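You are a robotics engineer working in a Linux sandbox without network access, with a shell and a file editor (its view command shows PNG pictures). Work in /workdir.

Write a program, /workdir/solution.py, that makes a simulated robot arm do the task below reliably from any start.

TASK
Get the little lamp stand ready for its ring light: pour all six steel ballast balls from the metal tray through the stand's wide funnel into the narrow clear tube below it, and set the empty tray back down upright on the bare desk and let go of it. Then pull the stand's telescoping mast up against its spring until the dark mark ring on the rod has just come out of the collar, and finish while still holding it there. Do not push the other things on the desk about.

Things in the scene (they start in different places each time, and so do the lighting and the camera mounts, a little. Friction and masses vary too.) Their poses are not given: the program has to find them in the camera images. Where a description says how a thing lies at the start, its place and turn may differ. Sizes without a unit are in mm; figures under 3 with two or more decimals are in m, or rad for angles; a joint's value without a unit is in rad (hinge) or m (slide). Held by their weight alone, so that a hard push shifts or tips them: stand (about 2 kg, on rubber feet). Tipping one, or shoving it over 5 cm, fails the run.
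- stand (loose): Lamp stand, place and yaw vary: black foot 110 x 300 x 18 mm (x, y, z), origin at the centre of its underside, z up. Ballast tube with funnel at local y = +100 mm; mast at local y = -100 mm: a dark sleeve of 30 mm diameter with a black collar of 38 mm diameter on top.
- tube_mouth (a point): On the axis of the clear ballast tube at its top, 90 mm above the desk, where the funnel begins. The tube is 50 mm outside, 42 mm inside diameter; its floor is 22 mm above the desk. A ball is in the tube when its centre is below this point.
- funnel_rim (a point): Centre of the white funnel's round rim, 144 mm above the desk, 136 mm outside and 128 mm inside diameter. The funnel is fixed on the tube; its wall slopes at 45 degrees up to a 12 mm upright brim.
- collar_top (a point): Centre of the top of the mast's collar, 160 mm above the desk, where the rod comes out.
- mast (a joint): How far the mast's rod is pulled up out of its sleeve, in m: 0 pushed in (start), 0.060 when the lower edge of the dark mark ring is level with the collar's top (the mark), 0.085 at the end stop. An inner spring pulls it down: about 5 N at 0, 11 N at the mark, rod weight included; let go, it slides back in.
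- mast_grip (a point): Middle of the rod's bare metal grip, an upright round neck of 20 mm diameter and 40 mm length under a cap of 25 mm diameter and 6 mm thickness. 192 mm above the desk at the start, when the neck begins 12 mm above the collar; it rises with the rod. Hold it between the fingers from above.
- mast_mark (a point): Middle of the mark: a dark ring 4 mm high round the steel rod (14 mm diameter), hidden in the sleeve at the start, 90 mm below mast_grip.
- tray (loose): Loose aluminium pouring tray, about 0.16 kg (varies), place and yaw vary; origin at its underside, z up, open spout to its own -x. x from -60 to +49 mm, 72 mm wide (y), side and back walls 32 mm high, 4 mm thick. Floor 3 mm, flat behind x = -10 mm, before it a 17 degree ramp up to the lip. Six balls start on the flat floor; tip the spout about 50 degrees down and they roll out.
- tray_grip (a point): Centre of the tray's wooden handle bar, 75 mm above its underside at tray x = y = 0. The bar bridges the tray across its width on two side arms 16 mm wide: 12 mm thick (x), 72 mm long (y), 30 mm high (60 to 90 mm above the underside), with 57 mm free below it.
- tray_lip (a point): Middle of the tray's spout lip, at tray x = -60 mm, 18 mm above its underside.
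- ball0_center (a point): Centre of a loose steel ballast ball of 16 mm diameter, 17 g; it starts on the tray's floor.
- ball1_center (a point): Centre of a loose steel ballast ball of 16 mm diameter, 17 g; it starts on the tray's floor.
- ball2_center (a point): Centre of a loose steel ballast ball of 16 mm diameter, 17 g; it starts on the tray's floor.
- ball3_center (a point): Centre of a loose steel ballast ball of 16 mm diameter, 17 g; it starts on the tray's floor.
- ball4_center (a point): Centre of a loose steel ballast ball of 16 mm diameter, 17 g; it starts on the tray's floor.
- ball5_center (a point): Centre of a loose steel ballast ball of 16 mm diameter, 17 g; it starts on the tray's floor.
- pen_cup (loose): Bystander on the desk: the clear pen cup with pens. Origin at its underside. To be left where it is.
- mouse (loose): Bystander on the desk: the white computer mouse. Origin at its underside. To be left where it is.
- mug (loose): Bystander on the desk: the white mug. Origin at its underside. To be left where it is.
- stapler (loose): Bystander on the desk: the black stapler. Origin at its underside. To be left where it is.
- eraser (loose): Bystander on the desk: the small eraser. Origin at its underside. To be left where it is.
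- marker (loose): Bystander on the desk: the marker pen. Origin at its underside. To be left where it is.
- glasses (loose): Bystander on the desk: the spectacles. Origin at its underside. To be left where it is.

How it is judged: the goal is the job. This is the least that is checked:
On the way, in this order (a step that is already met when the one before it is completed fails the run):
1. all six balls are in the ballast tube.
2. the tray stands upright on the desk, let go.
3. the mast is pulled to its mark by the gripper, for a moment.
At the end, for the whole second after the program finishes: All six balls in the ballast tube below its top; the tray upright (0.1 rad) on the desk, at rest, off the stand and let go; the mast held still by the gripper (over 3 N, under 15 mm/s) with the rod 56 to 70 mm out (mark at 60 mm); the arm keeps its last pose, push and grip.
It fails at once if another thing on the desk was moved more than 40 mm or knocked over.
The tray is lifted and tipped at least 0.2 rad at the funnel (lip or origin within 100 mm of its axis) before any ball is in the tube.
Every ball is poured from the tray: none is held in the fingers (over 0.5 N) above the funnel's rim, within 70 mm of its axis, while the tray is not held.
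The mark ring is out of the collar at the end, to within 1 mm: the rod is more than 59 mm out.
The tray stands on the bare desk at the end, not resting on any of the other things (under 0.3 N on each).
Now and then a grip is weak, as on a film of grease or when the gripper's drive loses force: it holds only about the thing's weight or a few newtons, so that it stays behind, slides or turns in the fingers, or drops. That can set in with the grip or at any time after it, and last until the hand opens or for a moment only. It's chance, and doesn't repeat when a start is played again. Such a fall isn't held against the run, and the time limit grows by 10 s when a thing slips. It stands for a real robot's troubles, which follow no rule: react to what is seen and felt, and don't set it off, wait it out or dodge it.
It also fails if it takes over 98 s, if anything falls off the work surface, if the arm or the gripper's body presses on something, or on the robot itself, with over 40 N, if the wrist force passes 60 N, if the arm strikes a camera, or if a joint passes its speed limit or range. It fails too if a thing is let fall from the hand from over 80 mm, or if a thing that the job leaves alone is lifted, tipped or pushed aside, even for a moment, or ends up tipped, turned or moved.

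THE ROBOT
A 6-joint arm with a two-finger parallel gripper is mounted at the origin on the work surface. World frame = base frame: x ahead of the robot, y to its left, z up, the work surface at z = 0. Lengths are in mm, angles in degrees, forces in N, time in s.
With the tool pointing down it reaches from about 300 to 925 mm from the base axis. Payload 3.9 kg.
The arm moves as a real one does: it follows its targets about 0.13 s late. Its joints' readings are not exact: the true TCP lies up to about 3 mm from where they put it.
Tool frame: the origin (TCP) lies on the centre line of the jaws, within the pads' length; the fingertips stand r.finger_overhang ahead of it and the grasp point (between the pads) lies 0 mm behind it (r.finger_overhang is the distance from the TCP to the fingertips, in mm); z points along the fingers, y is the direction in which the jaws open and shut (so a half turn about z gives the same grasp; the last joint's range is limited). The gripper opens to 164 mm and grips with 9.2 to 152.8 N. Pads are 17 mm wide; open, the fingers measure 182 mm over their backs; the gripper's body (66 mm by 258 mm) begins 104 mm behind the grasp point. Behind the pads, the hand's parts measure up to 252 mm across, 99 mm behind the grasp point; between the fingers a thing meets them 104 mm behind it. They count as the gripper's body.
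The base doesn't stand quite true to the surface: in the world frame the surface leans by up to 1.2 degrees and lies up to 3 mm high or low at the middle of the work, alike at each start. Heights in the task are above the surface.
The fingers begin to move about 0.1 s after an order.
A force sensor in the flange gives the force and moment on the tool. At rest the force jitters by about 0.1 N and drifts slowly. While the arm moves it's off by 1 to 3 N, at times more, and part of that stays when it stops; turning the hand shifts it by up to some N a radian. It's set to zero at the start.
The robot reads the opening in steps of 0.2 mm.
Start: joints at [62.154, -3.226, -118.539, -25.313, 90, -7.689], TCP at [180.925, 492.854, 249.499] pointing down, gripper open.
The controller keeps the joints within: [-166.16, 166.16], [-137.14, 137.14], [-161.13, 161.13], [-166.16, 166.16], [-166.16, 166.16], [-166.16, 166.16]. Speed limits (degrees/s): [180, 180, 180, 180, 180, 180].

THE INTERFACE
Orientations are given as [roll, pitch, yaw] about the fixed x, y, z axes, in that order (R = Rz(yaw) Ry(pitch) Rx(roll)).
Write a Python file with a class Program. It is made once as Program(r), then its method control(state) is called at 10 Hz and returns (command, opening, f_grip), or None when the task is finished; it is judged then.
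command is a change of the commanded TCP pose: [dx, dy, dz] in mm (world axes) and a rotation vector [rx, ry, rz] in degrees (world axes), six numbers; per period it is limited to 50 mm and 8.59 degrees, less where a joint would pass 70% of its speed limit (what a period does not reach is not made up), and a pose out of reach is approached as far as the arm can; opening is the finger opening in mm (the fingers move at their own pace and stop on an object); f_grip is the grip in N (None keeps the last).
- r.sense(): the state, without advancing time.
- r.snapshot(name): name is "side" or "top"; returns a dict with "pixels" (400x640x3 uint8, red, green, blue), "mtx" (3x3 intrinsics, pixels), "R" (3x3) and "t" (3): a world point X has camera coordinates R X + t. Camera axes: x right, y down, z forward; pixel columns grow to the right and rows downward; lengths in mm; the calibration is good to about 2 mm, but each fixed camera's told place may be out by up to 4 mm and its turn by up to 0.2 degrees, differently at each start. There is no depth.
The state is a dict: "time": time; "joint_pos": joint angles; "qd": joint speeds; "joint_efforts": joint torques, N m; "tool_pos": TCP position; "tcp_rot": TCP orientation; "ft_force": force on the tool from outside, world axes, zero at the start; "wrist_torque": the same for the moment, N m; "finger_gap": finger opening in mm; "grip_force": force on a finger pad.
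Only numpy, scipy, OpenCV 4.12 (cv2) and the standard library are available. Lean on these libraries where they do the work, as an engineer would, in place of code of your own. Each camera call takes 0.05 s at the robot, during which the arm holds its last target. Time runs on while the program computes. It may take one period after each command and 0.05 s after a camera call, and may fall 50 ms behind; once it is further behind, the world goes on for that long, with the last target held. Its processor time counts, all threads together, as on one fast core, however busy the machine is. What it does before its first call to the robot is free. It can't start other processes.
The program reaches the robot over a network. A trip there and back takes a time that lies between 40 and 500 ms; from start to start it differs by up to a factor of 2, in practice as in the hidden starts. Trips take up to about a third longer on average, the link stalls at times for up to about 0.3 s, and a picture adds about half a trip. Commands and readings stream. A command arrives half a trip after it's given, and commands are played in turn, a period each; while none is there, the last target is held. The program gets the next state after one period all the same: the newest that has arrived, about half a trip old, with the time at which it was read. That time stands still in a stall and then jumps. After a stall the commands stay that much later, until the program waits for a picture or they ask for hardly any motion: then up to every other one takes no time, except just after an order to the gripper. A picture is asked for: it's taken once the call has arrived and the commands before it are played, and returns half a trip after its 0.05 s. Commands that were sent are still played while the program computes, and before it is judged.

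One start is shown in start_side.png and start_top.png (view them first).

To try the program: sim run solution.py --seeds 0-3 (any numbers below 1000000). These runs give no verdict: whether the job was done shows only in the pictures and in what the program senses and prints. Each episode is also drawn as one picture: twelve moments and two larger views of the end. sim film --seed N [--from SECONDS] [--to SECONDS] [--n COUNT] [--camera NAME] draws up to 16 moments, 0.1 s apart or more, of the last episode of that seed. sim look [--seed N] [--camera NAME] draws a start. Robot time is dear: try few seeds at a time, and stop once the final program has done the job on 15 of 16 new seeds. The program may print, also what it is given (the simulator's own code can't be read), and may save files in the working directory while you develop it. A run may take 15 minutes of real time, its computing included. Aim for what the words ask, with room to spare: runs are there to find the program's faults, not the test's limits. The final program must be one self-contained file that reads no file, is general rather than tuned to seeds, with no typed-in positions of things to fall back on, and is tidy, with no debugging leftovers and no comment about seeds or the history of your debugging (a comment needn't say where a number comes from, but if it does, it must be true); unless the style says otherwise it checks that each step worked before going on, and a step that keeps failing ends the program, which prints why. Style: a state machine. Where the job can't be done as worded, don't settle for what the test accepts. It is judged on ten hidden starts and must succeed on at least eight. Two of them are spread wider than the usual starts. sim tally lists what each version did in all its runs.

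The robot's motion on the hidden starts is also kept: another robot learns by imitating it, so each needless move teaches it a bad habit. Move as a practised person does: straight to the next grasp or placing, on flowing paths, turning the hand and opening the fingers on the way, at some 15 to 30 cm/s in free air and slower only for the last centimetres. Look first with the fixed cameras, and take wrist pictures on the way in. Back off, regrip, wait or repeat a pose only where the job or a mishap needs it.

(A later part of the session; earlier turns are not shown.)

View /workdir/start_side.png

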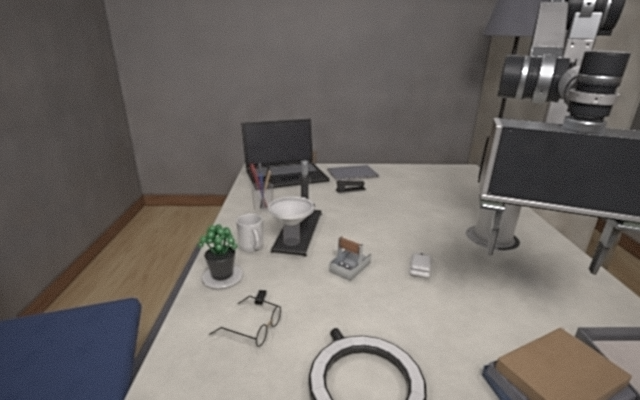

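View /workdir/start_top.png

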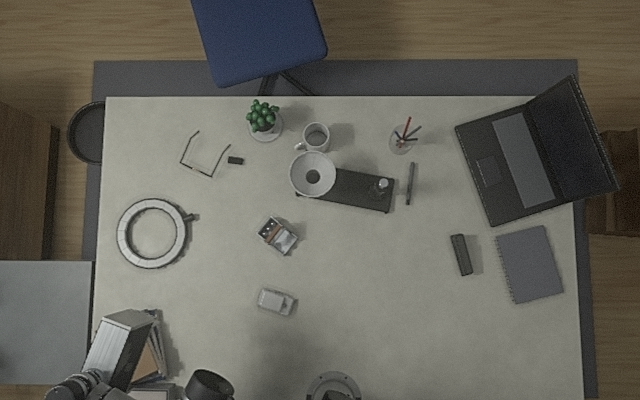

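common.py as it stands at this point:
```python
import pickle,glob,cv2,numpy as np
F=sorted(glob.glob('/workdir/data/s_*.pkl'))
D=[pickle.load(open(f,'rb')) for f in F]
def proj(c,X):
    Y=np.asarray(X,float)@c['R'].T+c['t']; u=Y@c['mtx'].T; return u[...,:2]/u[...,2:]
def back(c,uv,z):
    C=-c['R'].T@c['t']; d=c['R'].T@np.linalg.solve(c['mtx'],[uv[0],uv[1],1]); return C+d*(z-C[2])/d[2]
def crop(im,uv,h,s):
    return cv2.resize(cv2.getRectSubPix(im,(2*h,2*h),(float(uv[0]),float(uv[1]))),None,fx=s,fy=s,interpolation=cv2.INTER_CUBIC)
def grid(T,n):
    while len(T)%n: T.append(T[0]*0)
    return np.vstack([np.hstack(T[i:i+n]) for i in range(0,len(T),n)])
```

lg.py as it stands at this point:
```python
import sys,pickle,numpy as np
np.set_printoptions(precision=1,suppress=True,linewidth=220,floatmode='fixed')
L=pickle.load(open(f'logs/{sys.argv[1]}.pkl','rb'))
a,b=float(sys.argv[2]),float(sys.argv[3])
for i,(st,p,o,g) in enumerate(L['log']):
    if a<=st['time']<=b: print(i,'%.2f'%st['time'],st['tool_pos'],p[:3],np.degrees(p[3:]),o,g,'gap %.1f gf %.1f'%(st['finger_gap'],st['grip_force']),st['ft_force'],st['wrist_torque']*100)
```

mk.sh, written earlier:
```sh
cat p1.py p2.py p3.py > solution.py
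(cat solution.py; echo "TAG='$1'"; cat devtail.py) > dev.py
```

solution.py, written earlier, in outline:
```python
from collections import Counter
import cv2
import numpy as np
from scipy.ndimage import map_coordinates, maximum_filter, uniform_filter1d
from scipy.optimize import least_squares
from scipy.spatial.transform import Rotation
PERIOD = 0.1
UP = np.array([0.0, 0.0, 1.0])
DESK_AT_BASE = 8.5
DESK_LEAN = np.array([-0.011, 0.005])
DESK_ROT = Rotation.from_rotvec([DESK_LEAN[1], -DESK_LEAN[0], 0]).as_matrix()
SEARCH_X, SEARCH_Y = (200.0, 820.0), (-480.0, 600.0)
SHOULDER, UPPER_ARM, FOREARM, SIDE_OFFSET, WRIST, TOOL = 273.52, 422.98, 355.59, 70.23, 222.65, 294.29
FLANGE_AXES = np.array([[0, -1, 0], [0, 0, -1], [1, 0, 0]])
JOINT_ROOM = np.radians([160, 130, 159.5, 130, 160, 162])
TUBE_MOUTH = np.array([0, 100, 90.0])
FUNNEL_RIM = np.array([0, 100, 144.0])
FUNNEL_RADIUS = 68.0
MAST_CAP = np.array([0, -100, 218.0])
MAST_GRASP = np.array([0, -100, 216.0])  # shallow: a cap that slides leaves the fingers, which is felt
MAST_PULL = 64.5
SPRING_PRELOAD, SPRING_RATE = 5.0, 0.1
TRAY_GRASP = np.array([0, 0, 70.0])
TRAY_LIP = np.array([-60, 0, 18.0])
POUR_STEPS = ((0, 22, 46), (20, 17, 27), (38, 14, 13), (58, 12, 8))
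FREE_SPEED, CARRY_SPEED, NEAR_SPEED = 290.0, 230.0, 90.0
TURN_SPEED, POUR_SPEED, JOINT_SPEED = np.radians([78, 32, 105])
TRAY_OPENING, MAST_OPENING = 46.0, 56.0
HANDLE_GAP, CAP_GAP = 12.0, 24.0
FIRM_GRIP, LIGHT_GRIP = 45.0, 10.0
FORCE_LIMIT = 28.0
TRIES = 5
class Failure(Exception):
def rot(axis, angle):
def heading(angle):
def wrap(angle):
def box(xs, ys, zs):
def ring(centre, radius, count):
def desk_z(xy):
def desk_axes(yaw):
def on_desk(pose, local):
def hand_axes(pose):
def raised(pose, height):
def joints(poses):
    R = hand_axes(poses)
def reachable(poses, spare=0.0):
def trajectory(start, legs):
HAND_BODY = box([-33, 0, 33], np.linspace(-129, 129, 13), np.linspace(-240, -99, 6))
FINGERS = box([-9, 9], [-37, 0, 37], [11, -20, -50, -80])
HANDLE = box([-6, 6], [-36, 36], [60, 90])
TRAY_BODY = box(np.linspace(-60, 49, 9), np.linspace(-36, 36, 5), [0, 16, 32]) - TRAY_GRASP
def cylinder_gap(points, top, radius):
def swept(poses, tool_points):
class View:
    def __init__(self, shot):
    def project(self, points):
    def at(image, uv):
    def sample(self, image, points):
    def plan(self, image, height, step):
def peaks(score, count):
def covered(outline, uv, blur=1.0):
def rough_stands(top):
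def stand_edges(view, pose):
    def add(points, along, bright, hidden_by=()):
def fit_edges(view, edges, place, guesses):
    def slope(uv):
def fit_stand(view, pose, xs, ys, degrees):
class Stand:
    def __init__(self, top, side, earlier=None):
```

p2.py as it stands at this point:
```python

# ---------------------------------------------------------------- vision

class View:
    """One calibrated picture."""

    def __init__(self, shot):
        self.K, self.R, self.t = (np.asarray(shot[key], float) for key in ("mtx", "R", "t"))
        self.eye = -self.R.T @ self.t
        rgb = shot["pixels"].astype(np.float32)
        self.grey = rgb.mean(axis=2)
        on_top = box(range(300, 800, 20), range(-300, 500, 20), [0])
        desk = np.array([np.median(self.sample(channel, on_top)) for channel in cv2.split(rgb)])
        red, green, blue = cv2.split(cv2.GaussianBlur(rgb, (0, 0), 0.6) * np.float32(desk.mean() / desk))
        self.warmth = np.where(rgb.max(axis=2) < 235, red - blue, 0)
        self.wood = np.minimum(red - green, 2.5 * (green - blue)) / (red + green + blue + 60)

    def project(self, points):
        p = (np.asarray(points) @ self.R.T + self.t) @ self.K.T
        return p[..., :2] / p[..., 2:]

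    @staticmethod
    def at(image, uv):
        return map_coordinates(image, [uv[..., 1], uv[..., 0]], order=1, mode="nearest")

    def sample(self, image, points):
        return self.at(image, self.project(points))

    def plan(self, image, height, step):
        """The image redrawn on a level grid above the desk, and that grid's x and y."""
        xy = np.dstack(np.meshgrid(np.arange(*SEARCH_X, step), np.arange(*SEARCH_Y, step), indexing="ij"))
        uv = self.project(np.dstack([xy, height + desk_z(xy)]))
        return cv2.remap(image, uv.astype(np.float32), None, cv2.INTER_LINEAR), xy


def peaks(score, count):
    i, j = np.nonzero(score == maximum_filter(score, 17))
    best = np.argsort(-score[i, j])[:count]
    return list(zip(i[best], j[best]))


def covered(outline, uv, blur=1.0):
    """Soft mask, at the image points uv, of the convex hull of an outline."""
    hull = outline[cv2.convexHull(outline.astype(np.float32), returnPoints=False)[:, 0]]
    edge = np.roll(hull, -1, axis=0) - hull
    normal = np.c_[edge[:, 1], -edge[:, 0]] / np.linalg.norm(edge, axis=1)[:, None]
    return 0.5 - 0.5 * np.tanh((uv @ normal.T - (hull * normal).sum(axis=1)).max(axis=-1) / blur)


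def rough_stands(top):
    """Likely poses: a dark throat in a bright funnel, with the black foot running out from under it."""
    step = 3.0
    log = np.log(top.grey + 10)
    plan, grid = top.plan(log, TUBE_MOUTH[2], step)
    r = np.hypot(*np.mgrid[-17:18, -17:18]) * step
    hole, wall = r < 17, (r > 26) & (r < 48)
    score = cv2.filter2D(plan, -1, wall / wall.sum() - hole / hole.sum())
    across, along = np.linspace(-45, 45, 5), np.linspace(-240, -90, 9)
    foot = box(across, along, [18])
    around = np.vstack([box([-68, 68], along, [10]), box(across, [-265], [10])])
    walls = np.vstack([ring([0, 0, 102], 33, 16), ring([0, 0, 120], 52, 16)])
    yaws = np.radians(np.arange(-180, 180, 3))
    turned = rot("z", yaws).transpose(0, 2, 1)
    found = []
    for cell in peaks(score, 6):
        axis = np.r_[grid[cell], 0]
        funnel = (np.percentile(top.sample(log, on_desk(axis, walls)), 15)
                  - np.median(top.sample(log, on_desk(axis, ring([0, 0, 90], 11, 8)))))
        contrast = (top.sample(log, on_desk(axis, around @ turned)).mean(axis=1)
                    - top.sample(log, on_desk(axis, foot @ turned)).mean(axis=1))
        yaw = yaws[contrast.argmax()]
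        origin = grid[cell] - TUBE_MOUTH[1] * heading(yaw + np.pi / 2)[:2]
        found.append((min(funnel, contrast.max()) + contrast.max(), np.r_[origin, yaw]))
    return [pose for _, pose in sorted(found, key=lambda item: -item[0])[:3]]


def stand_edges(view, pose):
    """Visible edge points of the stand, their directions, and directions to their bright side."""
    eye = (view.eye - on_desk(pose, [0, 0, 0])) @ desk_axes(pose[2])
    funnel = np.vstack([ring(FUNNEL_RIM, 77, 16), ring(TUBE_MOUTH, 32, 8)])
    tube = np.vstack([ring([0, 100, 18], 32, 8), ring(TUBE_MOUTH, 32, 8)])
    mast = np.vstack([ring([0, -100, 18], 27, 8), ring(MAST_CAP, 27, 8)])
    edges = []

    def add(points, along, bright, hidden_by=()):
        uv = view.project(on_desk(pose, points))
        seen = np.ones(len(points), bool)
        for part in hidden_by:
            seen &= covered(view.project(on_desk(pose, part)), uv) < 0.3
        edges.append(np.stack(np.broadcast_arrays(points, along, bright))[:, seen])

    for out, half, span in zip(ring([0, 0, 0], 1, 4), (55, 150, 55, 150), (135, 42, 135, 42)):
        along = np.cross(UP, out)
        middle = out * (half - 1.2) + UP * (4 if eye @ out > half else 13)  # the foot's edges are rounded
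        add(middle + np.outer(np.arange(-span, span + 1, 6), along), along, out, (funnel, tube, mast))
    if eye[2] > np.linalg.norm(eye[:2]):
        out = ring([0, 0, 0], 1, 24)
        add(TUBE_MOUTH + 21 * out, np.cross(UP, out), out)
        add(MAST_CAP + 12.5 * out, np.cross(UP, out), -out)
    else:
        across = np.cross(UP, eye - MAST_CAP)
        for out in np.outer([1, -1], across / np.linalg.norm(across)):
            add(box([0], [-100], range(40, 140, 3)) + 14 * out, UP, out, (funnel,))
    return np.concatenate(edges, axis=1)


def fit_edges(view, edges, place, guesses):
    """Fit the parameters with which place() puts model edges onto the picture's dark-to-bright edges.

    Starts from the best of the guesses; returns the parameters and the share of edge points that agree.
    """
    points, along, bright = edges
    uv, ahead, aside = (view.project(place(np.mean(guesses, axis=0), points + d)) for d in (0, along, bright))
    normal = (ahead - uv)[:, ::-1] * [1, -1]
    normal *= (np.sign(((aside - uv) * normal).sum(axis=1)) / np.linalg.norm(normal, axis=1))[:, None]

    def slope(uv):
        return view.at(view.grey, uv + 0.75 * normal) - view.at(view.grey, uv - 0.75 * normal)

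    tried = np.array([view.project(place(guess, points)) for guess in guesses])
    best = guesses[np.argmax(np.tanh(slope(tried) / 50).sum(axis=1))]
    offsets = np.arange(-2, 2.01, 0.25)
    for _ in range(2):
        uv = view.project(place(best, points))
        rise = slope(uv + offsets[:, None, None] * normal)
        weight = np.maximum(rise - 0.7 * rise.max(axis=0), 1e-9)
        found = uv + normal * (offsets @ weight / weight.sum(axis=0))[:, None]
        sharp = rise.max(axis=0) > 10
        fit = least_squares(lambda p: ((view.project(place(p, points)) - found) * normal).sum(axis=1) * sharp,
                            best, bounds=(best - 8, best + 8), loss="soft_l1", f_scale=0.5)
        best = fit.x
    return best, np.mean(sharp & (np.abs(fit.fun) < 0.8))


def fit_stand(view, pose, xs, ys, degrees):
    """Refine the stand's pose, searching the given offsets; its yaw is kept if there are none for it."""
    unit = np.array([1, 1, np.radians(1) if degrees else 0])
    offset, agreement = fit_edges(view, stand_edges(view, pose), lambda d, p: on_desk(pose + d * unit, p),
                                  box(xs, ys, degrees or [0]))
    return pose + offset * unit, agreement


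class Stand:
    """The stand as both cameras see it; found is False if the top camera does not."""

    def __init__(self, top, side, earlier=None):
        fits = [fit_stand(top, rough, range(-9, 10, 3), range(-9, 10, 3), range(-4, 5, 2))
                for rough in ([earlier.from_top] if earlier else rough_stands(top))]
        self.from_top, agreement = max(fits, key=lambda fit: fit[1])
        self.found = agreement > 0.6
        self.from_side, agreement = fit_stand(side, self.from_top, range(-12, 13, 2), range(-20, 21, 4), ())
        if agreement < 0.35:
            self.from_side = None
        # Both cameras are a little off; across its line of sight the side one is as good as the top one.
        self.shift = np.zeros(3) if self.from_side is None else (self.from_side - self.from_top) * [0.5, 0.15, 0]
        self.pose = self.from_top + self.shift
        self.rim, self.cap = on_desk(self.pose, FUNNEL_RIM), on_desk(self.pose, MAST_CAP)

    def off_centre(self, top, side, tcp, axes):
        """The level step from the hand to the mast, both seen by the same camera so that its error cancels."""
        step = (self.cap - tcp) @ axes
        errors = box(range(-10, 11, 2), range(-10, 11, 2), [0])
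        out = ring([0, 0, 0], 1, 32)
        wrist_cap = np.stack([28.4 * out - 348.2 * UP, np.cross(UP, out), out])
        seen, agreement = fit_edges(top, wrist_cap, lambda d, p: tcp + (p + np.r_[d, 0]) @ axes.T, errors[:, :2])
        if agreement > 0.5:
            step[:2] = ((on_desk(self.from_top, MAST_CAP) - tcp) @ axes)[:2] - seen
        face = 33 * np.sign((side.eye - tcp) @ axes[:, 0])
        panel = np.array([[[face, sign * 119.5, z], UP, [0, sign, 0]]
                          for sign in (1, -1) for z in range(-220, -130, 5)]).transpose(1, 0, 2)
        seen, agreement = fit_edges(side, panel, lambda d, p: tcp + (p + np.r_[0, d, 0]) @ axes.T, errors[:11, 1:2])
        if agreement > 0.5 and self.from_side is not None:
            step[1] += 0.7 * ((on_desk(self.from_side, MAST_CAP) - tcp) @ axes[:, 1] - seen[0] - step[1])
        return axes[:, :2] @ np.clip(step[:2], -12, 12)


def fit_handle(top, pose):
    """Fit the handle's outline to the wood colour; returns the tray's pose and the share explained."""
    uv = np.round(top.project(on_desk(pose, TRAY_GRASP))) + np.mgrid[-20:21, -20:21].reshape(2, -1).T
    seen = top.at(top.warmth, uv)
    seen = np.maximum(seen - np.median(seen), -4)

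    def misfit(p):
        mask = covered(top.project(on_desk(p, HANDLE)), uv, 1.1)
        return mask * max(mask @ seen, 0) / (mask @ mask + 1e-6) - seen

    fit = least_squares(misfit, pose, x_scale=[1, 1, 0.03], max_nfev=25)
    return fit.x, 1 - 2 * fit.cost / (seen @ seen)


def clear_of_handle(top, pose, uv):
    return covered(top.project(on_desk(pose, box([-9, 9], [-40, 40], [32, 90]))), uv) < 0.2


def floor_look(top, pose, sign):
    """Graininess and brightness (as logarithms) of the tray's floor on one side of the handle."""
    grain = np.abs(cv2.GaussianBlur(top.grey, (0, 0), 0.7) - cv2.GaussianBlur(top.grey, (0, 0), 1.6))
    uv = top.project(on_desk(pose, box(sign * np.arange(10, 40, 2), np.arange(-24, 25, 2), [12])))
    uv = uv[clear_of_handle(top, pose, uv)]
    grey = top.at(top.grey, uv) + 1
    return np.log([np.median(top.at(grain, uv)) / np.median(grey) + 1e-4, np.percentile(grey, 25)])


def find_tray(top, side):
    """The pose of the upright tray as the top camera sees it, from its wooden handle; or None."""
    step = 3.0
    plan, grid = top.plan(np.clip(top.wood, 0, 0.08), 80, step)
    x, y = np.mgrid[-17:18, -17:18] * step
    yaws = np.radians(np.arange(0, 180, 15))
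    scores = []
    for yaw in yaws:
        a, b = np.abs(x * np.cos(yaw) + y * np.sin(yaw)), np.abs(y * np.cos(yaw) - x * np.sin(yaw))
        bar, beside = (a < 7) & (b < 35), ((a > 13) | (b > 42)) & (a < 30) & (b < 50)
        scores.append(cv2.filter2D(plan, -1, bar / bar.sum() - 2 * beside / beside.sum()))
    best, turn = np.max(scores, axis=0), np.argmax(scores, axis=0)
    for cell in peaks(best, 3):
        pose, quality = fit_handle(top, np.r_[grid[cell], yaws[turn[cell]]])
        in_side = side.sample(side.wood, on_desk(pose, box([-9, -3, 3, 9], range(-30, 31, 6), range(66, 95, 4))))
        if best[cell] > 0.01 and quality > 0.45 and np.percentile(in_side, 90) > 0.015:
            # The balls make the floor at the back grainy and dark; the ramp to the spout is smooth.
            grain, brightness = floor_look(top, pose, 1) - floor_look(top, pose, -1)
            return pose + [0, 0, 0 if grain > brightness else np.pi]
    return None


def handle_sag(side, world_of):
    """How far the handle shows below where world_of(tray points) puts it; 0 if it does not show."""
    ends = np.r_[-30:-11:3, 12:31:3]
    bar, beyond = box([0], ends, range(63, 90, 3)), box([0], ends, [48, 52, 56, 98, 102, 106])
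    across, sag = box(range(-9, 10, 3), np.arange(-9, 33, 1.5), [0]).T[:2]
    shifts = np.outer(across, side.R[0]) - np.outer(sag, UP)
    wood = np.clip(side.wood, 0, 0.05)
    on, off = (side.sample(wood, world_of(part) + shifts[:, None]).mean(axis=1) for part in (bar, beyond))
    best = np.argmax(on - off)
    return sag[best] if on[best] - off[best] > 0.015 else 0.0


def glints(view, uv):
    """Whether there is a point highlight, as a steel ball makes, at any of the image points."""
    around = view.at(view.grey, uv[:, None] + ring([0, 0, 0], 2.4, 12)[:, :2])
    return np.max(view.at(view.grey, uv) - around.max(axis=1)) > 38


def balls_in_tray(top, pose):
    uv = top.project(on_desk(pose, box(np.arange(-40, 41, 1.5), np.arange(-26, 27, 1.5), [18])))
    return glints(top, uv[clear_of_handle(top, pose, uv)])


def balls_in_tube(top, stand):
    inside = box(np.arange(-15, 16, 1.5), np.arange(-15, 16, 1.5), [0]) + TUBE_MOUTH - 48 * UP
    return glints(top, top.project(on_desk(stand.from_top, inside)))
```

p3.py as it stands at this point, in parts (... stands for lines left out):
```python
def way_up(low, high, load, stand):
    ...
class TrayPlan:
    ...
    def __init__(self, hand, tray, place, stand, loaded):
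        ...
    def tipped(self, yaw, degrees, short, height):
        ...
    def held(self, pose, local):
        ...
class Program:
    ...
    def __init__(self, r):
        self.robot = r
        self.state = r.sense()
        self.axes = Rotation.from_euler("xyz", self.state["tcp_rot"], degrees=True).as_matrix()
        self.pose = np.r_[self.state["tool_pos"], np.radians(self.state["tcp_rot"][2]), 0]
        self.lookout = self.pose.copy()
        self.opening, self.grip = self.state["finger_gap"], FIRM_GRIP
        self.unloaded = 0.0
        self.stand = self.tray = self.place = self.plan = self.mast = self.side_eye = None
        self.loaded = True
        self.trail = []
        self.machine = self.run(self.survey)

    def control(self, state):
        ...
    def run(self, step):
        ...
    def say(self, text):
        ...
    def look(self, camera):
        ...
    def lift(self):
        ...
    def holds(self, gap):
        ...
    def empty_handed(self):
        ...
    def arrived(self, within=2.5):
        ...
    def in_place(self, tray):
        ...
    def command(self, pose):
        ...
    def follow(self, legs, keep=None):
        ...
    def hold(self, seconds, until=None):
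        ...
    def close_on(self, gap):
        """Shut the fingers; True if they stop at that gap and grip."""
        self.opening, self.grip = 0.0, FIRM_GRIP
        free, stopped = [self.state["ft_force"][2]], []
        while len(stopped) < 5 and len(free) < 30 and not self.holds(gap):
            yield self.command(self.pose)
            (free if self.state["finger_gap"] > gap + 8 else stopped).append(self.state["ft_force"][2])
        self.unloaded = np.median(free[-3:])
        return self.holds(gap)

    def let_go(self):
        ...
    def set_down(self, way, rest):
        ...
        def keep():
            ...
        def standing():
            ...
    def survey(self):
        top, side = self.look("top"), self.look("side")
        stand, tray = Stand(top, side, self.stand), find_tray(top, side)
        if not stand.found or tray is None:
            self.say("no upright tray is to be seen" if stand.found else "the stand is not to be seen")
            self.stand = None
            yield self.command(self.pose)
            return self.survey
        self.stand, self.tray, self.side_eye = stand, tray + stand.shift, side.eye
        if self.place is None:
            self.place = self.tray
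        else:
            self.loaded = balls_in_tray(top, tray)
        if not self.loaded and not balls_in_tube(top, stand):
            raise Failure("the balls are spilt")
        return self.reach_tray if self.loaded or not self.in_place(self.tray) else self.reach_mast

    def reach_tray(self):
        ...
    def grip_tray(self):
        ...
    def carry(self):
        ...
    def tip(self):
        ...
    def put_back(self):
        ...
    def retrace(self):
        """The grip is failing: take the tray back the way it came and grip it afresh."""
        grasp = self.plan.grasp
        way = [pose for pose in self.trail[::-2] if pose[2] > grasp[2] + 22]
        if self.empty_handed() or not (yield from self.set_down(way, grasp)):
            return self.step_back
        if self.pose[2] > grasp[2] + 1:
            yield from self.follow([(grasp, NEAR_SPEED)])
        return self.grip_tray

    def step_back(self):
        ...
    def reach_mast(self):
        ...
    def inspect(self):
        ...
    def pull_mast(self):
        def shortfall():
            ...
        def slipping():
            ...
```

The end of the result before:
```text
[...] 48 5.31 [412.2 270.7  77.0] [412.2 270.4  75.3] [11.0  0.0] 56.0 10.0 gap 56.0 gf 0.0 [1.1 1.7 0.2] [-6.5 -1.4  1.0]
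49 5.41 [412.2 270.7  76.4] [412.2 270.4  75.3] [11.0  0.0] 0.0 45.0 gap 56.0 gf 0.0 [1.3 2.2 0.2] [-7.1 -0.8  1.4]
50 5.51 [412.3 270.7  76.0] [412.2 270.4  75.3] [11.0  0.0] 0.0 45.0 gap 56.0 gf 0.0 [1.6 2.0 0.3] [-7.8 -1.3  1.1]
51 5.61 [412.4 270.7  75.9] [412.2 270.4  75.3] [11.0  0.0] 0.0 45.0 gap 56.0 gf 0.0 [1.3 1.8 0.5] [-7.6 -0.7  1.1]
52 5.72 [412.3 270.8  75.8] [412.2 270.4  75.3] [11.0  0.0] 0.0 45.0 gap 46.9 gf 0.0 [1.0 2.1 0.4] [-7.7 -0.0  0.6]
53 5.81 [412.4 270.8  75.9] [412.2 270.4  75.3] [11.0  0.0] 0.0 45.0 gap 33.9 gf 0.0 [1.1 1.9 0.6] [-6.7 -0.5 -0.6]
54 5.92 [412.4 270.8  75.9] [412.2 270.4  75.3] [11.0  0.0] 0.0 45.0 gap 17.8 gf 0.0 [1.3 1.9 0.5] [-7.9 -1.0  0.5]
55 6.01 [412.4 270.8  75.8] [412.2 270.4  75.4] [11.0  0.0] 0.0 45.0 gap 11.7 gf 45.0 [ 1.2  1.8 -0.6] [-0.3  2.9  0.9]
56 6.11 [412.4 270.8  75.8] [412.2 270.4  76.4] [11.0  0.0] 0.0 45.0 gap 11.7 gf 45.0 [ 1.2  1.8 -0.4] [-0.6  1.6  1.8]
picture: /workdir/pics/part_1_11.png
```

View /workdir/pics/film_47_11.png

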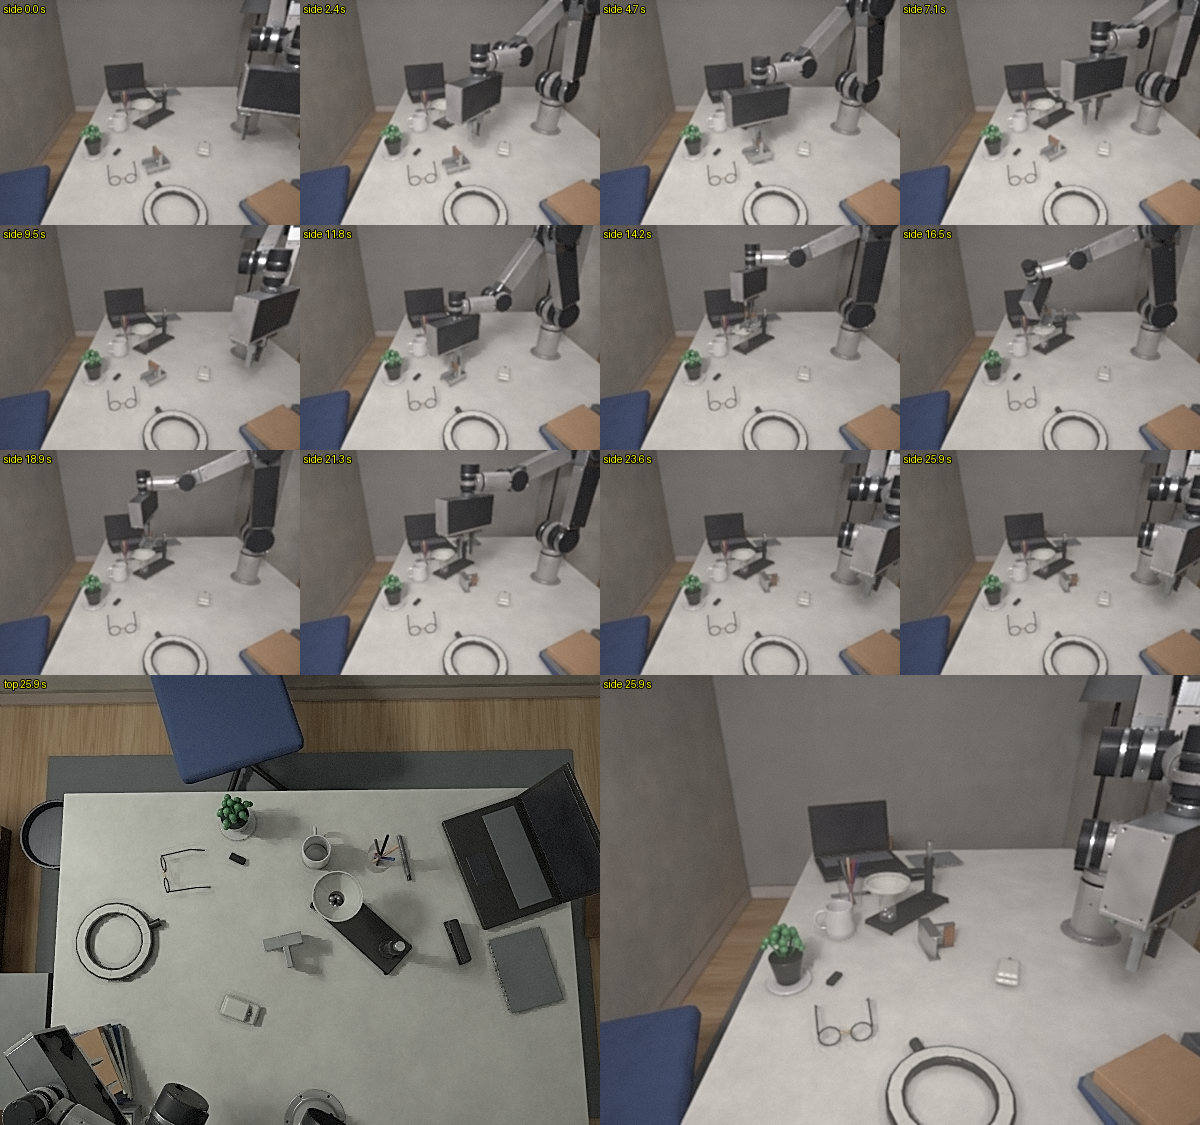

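```bash
cd /workdir; python3 - <<'E'
s=open('p2.py').read()
s=s.replace("best[cell] > 0.01 and quality > 0.45","best[cell] > 0.014 and quality > 0.5")
a=s.index("def glints")
s=s[:a]+'''def balls_in_tray(top, pose):
    uv = top.project(on_desk(pose, box(np.arange(-40, 41, 1.5), np.arange(-26, 27, 1.5), [18])))
    return top.glint_at(uv[clear_of_handle(top, pose, uv)]).max() > BALL_GLINT


def balls_in_tube(top, stand):
    inside = box(np.arange(-15, 16, 1.5), np.arange(-15, 16, 1.5), [0]) + TUBE_MOUTH - 48 * UP
    return top.glint_at(top.project(on_desk(stand.from_top, inside))).max() > BALL_GLINT


def balls_astray(top, first_top, tray, stand):
    """Whether glints have appeared round the funnel since the first picture, outside tray and funnel."""
    spots = box(np.arange(-240, 241, 2.0), np.arange(-240, 301, 2.0), [14]) + np.r_[stand.rim[:2], 0]
    uv = top.project(spots[spots[:, 0] > 280])
    uv = uv[(top.glint_at(uv) > BALL_GLINT) & (top.at(maximum_filter(first_top.glint, 5), uv) < BALL_GLINT / 3)]
    for outline in (on_desk(tray, box([-66, 55], [-42, 42], [0, 95])), ring(stand.rim, FUNNEL_RADIUS + 8, 16)):
        uv = uv[covered(top.project(outline), uv) < 0.3]
    return len(uv) > 0

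'''
s=s.replace('''+ blue + 60)
''','''+ blue + 60)
        # A steel ball shows as a point that is brighter than a ring of pixels round it.
        distance = np.hypot(*np.mgrid[-3:4, -3:4])
        self.glint = self.grey - cv2.dilate(self.grey, np.uint8((distance > 2.1) & (distance < 2.9)))
''').replace('''    def sample(self, image, points):''','''    def glint_at(self, uv):
        return self.at(self.glint, np.round(uv))

    def sample(self, image, points):''')
open('p2.py','w').write(s)
s=open('p1.py').read()
s=s.replace("TRIES = 5","BALL_GLINT = 40.0  # grey levels\nTRIES = 5")
open('p1.py','w').write(s)
s=open('p3.py').read()
s=s.replace("len(stopped) < 5","len(stopped) < 8").replace("(-1, 25))","(-1.5, 30))")
s=s.replace('''        if self.pose[2] > grasp[2] + 1:
            yield from self.follow([(grasp, NEAR_SPEED)])
''','''        yield from self.follow([(grasp, NEAR_SPEED)])
''')
s=s.replace('''            self.place = self.tray
        else:
            self.loaded = balls_in_tray(top, tray)
        if not self.loaded and not balls_in_tube(top, stand):
            raise Failure("the balls are spilt")
''','''            self.place, self.first_top = self.tray, top
        else:
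            self.loaded = balls_in_tray(top, tray)
            if balls_astray(top, self.first_top, tray, stand) or not (self.loaded or balls_in_tube(top, stand)):
                raise Failure("balls have been spilt")
''').replace("self.mast = self.side_eye = None","self.mast = None\n        self.first_top = self.side_eye = None")
open('p3.py','w').write(s)
E
sh mk.sh d; cat > t9.py <<'E'
from common import *
import solution as so
from solution import *
def val(f,*a):
    lo,hi=-50,255
    for _ in range(8):
        so.BALL_GLINT=(lo+hi)/2
        if f(*a): lo=so.BALL_GLINT
        else: hi=so.BALL_GLINT
    so.BALL_GLINT=40; return round(lo)
A=[];B=[];X=[]
for d in D:
    top,side,t2=View(d['top'][0]),View(d['side'][0]),View(d['top'][1]);S=Stand(top,side);t=find_tray(top,side)
    A.append(val(balls_in_tray,top,t));B.append(val(balls_in_tube,top,S));X.append(balls_astray(t2,top,t,S))
print('full tray',sorted(A)[:5],'empty tube',sorted(B)[-5:],any(X))
A=[];B=[];G=[]
for n in sorted(glob.glob('logs/*')):
    L=pickle.load(open(n,'rb'));P=L['pics'];V=[View(p[3]) for p in P];S=Stand(V[0],V[1]);t=find_tray(V[0],V[1])
    tops=[v for v,p in zip(V,P) if p[0]=='top']
    if '21645' in n:
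        t2=find_tray(V[2],V[3]);print('after drop',balls_astray(V[2],V[0],t2,S),[find_tray(V[k],V[k+1]) for k in (5,7,9)]);continue
    A.append(val(balls_in_tray,tops[-1],fit_handle(tops[-1],t)[0]));B.append(val(balls_in_tube,tops[-1],S))
    G.append(sorted(round(l[0]['grip_force']) for l in L['log'] if l[3]==45 and l[2]==0 and l[0]['grip_force']>0)[:2])
print('empty tray',A,'full tube',B,G)
E
python3 t9.py
mkf(){ (cat dev.py; echo "FAULTS=$2"; cat fault.py) > $1; }
mkf f1.py "[('carry',15,3,'open')]"
mkf f2.py "[('put_back',19,3,'open')]"
sim run f1.py --seeds 13-14; sim run f2.py --seeds 15
```

```text
full tray [68, 72, 83, 85, 91] empty tube [6, 6, 7, 7, 8] False
after drop False [None, None, array([ 7.33023310e+02, -2.07554125e+02,  4.60086687e-01])]
empty tray [5, 8, 13, 4, 6, 4, 18, 6, 6, 10, -1, 8] full tube [128, 158, 178, 123, 117, 147, 111, 173, 157, 142, 158, 157] [[0, 45], [45, 45], [1, 45], [0, 45], [44, 44], [45, 45], [3, 45], [45, 45], [3, 45], [4, 45], [23, 45], [2, 2]]
seed 13: ran (29.34 s, 0.36 s of it while the program computed)
  peaks (forces smoothed over 0.04 s; joint_speed as a share of its limit): {'wrist_N': 12.15, 'joint_speed': 0.58}
  printed:
    ID d_24515
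      0.0 s  survey
      0.3 s  reach_tray
      2.7 s  grip_tray
      3.2 s  carry
    FAULT open [474. 288. 190.] [504. 230. 214.]
      4.8 s  retrace
      5.2 s  step_back
      8.0 s  survey
      8.3 s  reach_tray
     11.2 s  grip_tray
     11.7 s  carry
     14.3 s  tip
     17.1 s  put_back
     21.3 s  reach_mast
     24.8 s  inspect
     25.6 s  pull_mast
     28.0 s  done: balls poured, tray put back, mast held at its mark
seed 14: stopped at 9.73 s: the program stopped with an error, or used up its computing time (9.73 s, 0.78 s of it while the program computed)
  peaks (forces smoothed over 0.04 s; joint_speed as a share of its limit): {'wrist_N': 3.92, 'joint_speed': 0.21}
  printed:
    Traceback (most recent call last):
      File "/workdir/f1.py", line 787, in control
        c=super().control(st); s._n+=1
      File "/workdir/f1.py", line 774, in control
        _pk.dump(dict(log=s._log,pics=s._pics,**{k:getattr(s,k,None) for k in('tray','mast')},stand=s.stand.pose,standtop=s.stand.from_top,to_tool=s.plan.to_tool if hasattr(s,'plan') else None),open('/workdir/logs/%s.pkl'%s._id,'wb'))
                                                                                                    ^^^^^^^^^^^^
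    AttributeError: 'NoneType' object has no attribute 'pose'
    ID d_24514
      0.0 s  survey
      0.2 s  reach_tray
      2.5 s  grip_tray
      3.0 s  carry
    FAULT open [433. 261. 196.] [461. 207. 222.]
      4.6 s  retrace
      5.0 s  step_back
      7.6 s  survey
      7.8 s  no upright tray is to be seen
      8.1 s  survey
      8.3 s  no upright tray is to be seen
      8.6 s  survey
      8.9 s  no upright tray is to be seen
      9.2 s  survey
      9.4 s  no upright tray is to be seen
      9.7 s  stopped: the step survey keeps failing
seed 13 drawn, picture: /workdir/pics/film_50_13.png
seed 14 drawn, picture: /workdir/pics/film_50_14.png
2 run
seed 15: ran (27.8 s, 0.28 s of it while the program computed)
  peaks (forces smoothed over 0.04 s; joint_speed as a share of its limit): {'wrist_N': 12.31, 'joint_speed': 0.48}
  printed:
    ID d_26591
      0.0 s  survey
      0.2 s  reach_tray
      2.9 s  grip_tray
      3.4 s  carry
      5.8 s  tip
      8.7 s  put_back
    FAULT open [544. 123. 242.] [508. 168. 214.]
     11.1 s  step_back
     13.7 s  survey
     13.9 s  reach_tray
     17.0 s  grip_tray
     17.4 s  carry
     19.0 s  put_back
     20.6 s  reach_mast
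     23.6 s  inspect
     24.1 s  pull_mast
     26.4 s  done: balls poured, tray put back, mast held at its mark
seed 15 drawn, picture: /workdir/pics/film_51_15.png
1 run
```

View /workdir/pics/film_50_14.png

View /workdir/pics/film_50_13.png

```bash
cd /workdir; python3 lg.py d_24515 19.5 21.5 | cut -c1-140;python3 lg.py d_26591 17.3 20.8 | cut -c1-140
```

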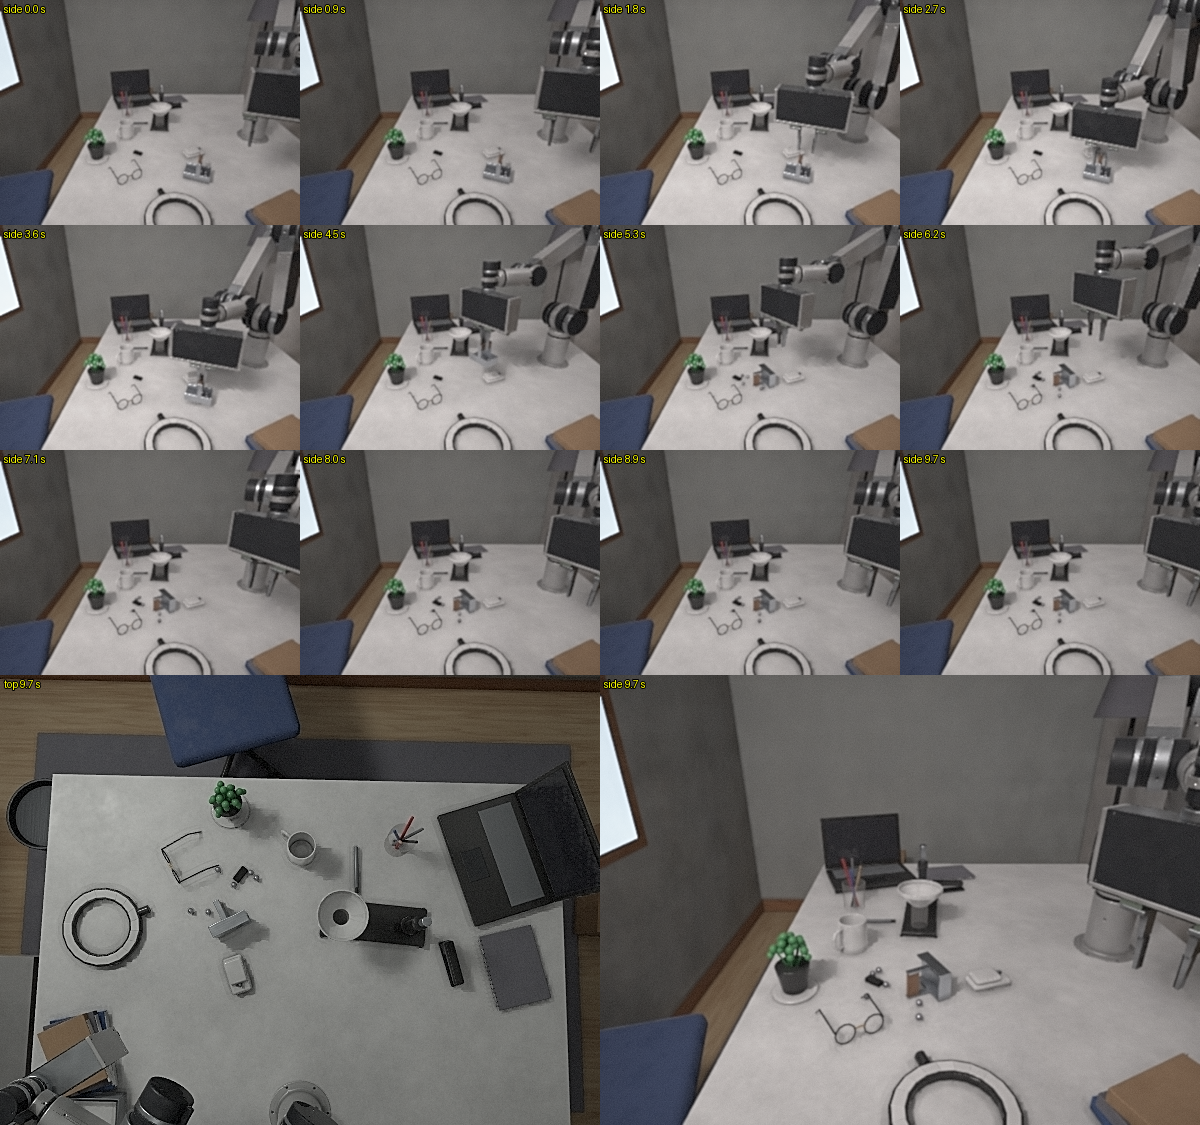

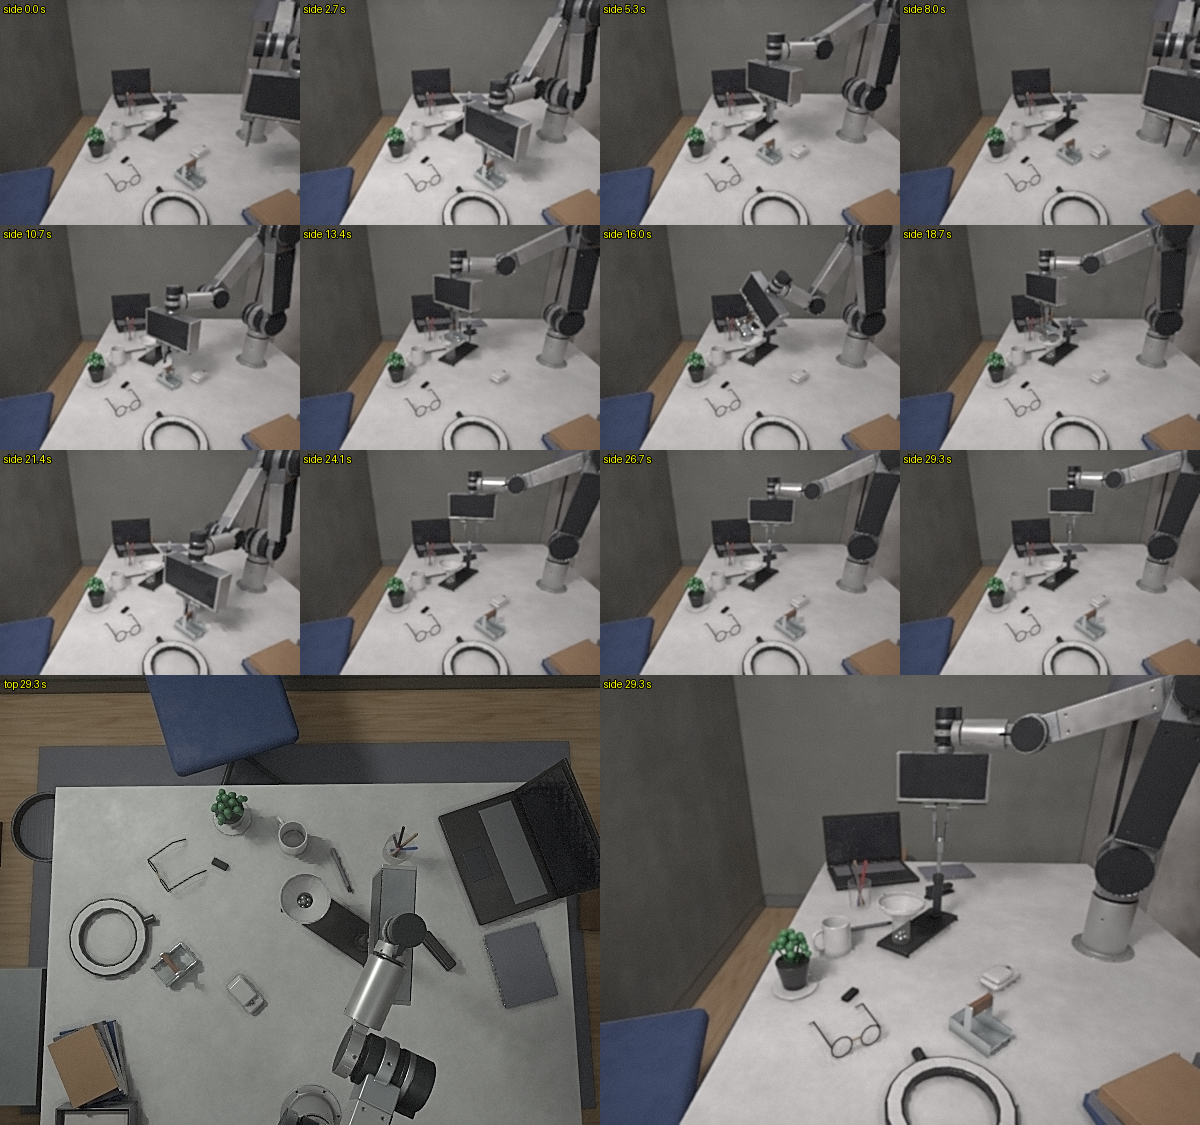

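```text
184 19.54 [521.1 200.9 226.8] [483.1 272.6 196.3] [40.8 -0.0] 0.0 45.0 gap 11.7 gf 45.0 [ 0.5  1.4 -1.0] [ 0.4 -3.1 -0.9]
185 19.64 [508.6 225.1 217.6] [470.6 296.6 185.9] [40.6 -0.0] 0.0 45.0 gap 11.7 gf 45.0 [ 1.7  1.4 -0.9] [-0.6 -5.3 -0.4]
186 19.74 [496.0 249.0 207.4] [458.1 320.5 175.4] [40.5 -0.0] 0.0 45.0 gap 11.7 gf 45.0 [ 0.5  1.7 -1.2] [-0.0 -5.0 -1.1]
187 19.84 [483.5 273.0 197.0] [446.3 343.2 164.4] [40.4 -0.0] 0.0 45.0 gap 11.7 gf 45.0 [ 1.1  1.8 -1.4] [-1.2 -3.0 -0.1]
188 19.94 [471.1 297.0 186.6] [436.9 361.1 151.6] [40.2 -0.0] 0.0 45.0 gap 11.7 gf 45.0 [ 1.8  2.3 -1.5] [-0.7 -3.8  0.2]
189 20.04 [458.8 320.6 176.0] [431.0 372.2 136.1] [40.2 -0.0] 0.0 45.0 gap 11.7 gf 45.0 [ 1.1  2.5 -1.1] [ 1.8 -3.1 -1.2]
190 20.14 [447.6 342.3 164.7] [428.4 376.9 119.2] [40.2 -0.0] 0.0 45.0 gap 11.7 gf 45.0 [-0.4  1.4 -0.1] [6.2 2.3 0.4]
191 20.24 [438.5 359.4 151.6] [427.9 377.7 103.3] [40.2 -0.0] 0.0 10.0 gap 11.7 gf 45.0 [ 1.0  2.8 -0.7] [11.3  3.2 -0.3]
192 20.34 [432.6 370.5 136.3] [427.7 377.8  90.9] [40.2 -0.0] 0.0 10.0 gap 11.9 gf 10.0 [ 0.6  3.0 -0.7] [13.9  5.0  0.1]
193 20.44 [429.6 375.7 120.0] [427.6 377.8  82.6] [40.2 -0.0] 0.0 10.0 gap 11.9 gf 10.0 [ 1.6  1.9 -1.5] [ 7.5  2.1 -0.7]
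194 20.54 [428.4 377.4 104.8] [427.6 377.9  77.7] [40.2 -0.0] 0.0 10.0 gap 11.9 gf 10.0 [ 1.5  2.1 -1.9] [ 2.4 -0.5 -1.0]
195 20.64 [427.9 377.7  92.6] [427.6 377.9  75.2] [40.2 -0.0] 0.0 10.0 gap 11.9 gf 10.0 [ 1.7  1.4 -1.7] [-1.9 -1.0 -2.1]
196 20.74 [427.8 377.8  84.3] [427.6 377.9  74.4] [40.2 -0.0] 0.0 10.0 gap 11.9 gf 10.0 [ 1.5  0.9 -1.6] [-1.3 -1.6 -0.8]
197 20.84 [427.9 377.9  79.2] [427.5 377.9  74.2] [40.2 -0.0] 0.0 10.0 gap 11.9 gf 10.0 [ 1.2  1.9 -1.9] [-2.6 -2.5 -2.6]
198 20.94 [427.9 378.0  76.5] [427.5 377.9  74.2] [40.2 -0.0] 0.0 10.0 gap 11.9 gf 10.0 [ 1.6  1.6 -0.4] [-3.7  3.6 -0.4]
199 21.03 [428.6 378.6  76.3] [427.5 377.9  74.2] [40.2 -0.0] 56.0 10.0 gap 11.9 gf 10.0 [-0.2  0.4  8.2] [-31.0  49.6  -1.8]
200 21.14 [428.9 378.8  76.3] [427.5 377.9  74.2] [40.2 -0.0] 56.0 10.0 gap 11.9 gf 10.0 [-0.5  0.4  9.7] [-34.9  58.7  -2.8]
201 21.24 [428.8 378.8  76.0] [427.5 377.9  74.2] [40.2 -0.0] 56.0 10.0 gap 13.0 gf 0.0 [1.2 2.0 0.5] [-2.6 -3.2 -1.5]
202 21.34 [428.3 378.5  75.3] [427.6 377.9  74.4] [40.2 -0.0] 56.0 10.0 gap 24.5 gf 0.0 [1.5 1.9 0.8] [-4.1 -1.1 -1.4]
203 21.44 [428.1 378.4  75.0] [427.6 377.9  77.7] [40.2 -0.0] 56.0 10.0 gap 39.1 gf 0.0 [1.5 1.8 0.7] [-4.5 -0.9 -1.4]
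164 17.36 [548.4 185.9  74.0] [548.0 185.7  73.4] [74.3  0.0] 0.0 45.0 gap 16.5 gf 0.2 [ 0.7 -0.8  1.1] [-16.8 -25.9   0.6]
165 17.45 [548.4 185.9  74.1] [548.0 185.7  73.5] [74.3  0.0] 0.0 45.0 gap 11.7 gf 44.9 [-0.5 -0.0  1.2] [ 3.6 -8.6  2.6]
166 17.56 [548.4 185.9  74.0] [548.0 185.7  74.5] [74.3  0.0] 0.0 45.0 gap 11.7 gf 44.9 [-0.6  0.2  1.2] [ 5.3 -5.7  2.0]
167 17.66 [548.4 185.9  74.0] [548.1 185.7  78.1] [74.3  0.0] 0.0 45.0 gap 11.7 gf 44.9 [-0.4 -0.3  1.2] [ -8.1 -10.8   2.1]
168 17.76 [548.4 185.9  74.1] [548.2 185.7  86.5] [74.3  0.0] 0.0 45.0 gap 11.7 gf 44.9 [ 0.7 -0.1  1.0] [  1.8 -23.6   1.5]
169 17.86 [547.0 185.7  74.7] [548.3 185.6 100.7] [74.3  0.0] 0.0 45.0 gap 11.7 gf 44.9 [-1.2  0.2 -3.1] [-2.5 -0.7  1.0]
170 17.96 [546.9 185.7  79.7] [547.2 186.2 119.0] [74.8  0.0] 0.0 45.0 gap 11.7 gf 44.9 [-0.6  0.2 -2.5] [-1.2 -6.8  1.6]
171 18.06 [547.5 185.8  90.0] [542.3 188.9 137.5] [76.7  0.0] 0.0 45.0 gap 11.7 gf 44.9 [-0.6  0.4 -2.3] [-0.3 -9.0  1.6]
172 18.16 [547.4 186.1 104.9] [532.2 194.5 153.1] [80.5 -0.0] 0.0 45.0 gap 11.7 gf 44.9 [-0.2 -0.4 -3.2] [ -4.8 -11.5   1.3]
173 18.26 [545.3 187.4 122.5] [516.9 202.9 164.0] [86.3 -0.0] 0.0 45.0 gap 11.7 gf 44.9 [ 0.7 -1.2 -2.9] [ -9.0 -17.1  -1.6]
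174 18.36 [539.3 190.9 140.0] [498.5 213.1 170.4] [93.3 -0.0] 0.0 45.0 gap 11.7 gf 44.9 [ 1.3 -1.1 -1.1] [-10.2 -18.8  -0.3]
175 18.46 [529.2 197.3 155.2] [480.7 222.9 173.7] [100.0  -0.0] 0.0 45.0 gap 11.7 gf 44.9 [ 0.7 -0.9 -0.1] [ -6.7 -22.3   1.0]
176 18.56 [514.1 205.9 165.7] [466.9 230.5 174.6] [105.3  -0.0] 0.0 45.0 gap 11.7 gf 44.9 [-0.9 -0.2 -1.2] [ -3.7 -10.0   0.2]
177 18.65 [497.9 214.7 171.4] [458.6 235.0 174.7] [108.4  -0.0] 0.0 45.0 gap 11.7 gf 44.9 [-1.0  0.9 -1.0] [ 0.5 -0.8  2.1]
178 18.76 [480.2 224.4 174.8] [455.6 236.7 174.7] [109.6  -0.0] 0.0 45.0 gap 11.7 gf 44.9 [-1.8  0.5 -1.3] [6.2 7.0 1.8]
179 18.86 [467.7 231.2 175.7] [455.3 236.9 174.7] [109.7  -0.0] 0.0 45.0 gap 11.7 gf 44.9 [-3.4  0.5 -0.9] [10.4 13.0  3.7]
180 18.96 [460.3 235.1 175.9] [455.2 236.9 174.5] [109.7  -0.0] 0.0 45.0 gap 11.7 gf 44.9 [-2.9 -0.0 -1.0] [7.6 6.1 4.0]
181 19.06 [457.1 236.7 175.7] [455.2 236.9 171.4] [109.7  -0.0] 0.0 45.0 gap 11.7 gf 44.9 [-2.2  0.1 -1.8] [3.3 0.4 2.4]
182 19.16 [455.9 237.0 175.3] [455.1 237.0 162.4] [109.7  -0.0] 0.0 45.0 gap 11.7 gf 44.9 [-1.7 -0.0 -0.8] [ 0.6 -5.6  3.1]
183 19.26 [455.7 237.1 174.4] [454.9 237.1 147.5] [109.7  -0.0] 0.0 45.0 gap 11.7 gf 44.9 [-2.2 -0.3 -0.9] [-1.4 -5.2  3.5]
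184 19.36 [455.8 237.3 169.6] [454.7 237.2 128.4] [109.7  -0.0] 0.0 45.0 gap 11.7 gf 44.9 [-2.0  0.8  0.4] [-1.9 -4.0  1.0]
185 19.45 [455.7 237.4 160.2] [454.5 237.2 110.2] [109.7   0.0] 0.0 10.0 gap 11.7 gf 44.9 [-2.1  0.2 -0.4] [-0.2 -5.9  3.2]
186 19.56 [455.7 237.6 143.6] [454.4 237.3  95.7] [109.7   0.0] 0.0 10.0 gap 11.9 gf 10.0 [-2.4  0.7 -0.5] [ 7.2 -4.0  3.0]
187 19.66 [455.3 237.6 125.6] [454.3 237.4  85.3] [109.7   0.0] 0.0 10.0 gap 11.9 gf 10.0 [-2.4  0.3 -1.7] [-0.3 -7.5  2.2]
188 19.76 [454.9 237.6 108.7] [454.2 237.4  78.8] [109.7   0.0] 0.0 10.0 gap 11.9 gf 10.0 [-2.2  0.1 -1.9] [ 1.2 -6.9  2.7]
189 19.85 [454.5 237.5  96.1] [454.2 237.4  75.2] [109.7   0.0] 0.0 10.0 gap 11.9 gf 10.0 [-2.3  0.1 -2.0] [-1.0 -7.3  3.4]
190 19.96 [454.4 237.5  85.5] [454.1 237.4  73.7] [109.7   0.0] 0.0 10.0 gap 11.9 gf 10.0 [-2.3  0.5 -1.6] [ 1.0 -5.8  2.8]
191 20.06 [454.3 237.6  79.4] [454.1 237.4  73.2] [109.7   0.0] 0.0 10.0 gap 11.9 gf 10.0 [-2.1  0.4 -2.2] [-2.3 -5.8  2.1]
192 20.16 [454.3 237.7  76.0] [454.1 237.4  73.2] [109.7   0.0] 0.0 10.0 gap 11.9 gf 10.0 [-1.8  0.3 -1.5] [ 0.3 -6.1  3.6]
193 20.26 [455.1 238.0  75.2] [454.1 237.4  73.2] [109.7   0.0] 56.0 10.0 gap 11.9 gf 10.0 [-3.2 -0.4  7.8] [-20.8  36.2   2.7]
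194 20.36 [455.5 238.2  75.2] [454.1 237.4  73.2] [109.7   0.0] 56.0 10.0 gap 11.9 gf 10.0 [-3.7 -0.4  9.9] [-28.6  55.4   2.5]
195 20.46 [455.4 238.1  74.8] [454.1 237.4  73.2] [109.7   0.0] 56.0 10.0 gap 14.3 gf 0.0 [-2.0  0.3 -0.0] [-0.0 -2.8  2.1]
196 20.56 [454.8 237.9  74.2] [454.1 237.4  73.4] [109.7   0.0] 56.0 10.0 gap 26.9 gf 0.0 [-1.7 -0.1  0.8] [ 0.5 -4.5  3.6]
197 20.65 [454.7 237.9  74.0] [454.2 237.4  76.8] [109.7   0.0] 56.0 10.0 gap 40.4 gf 0.0 [-1.7 -0.5  0.8] [-0.0 -6.4  4.1]
198 20.76 [454.5 237.8  73.9] [454.3 237.3  87.1] [109.7   0.0] 56.0 10.0 gap 53.6 gf 0.0 [-1.6 -0.4  1.1] [ 0.2 -6.0  4.3]
```

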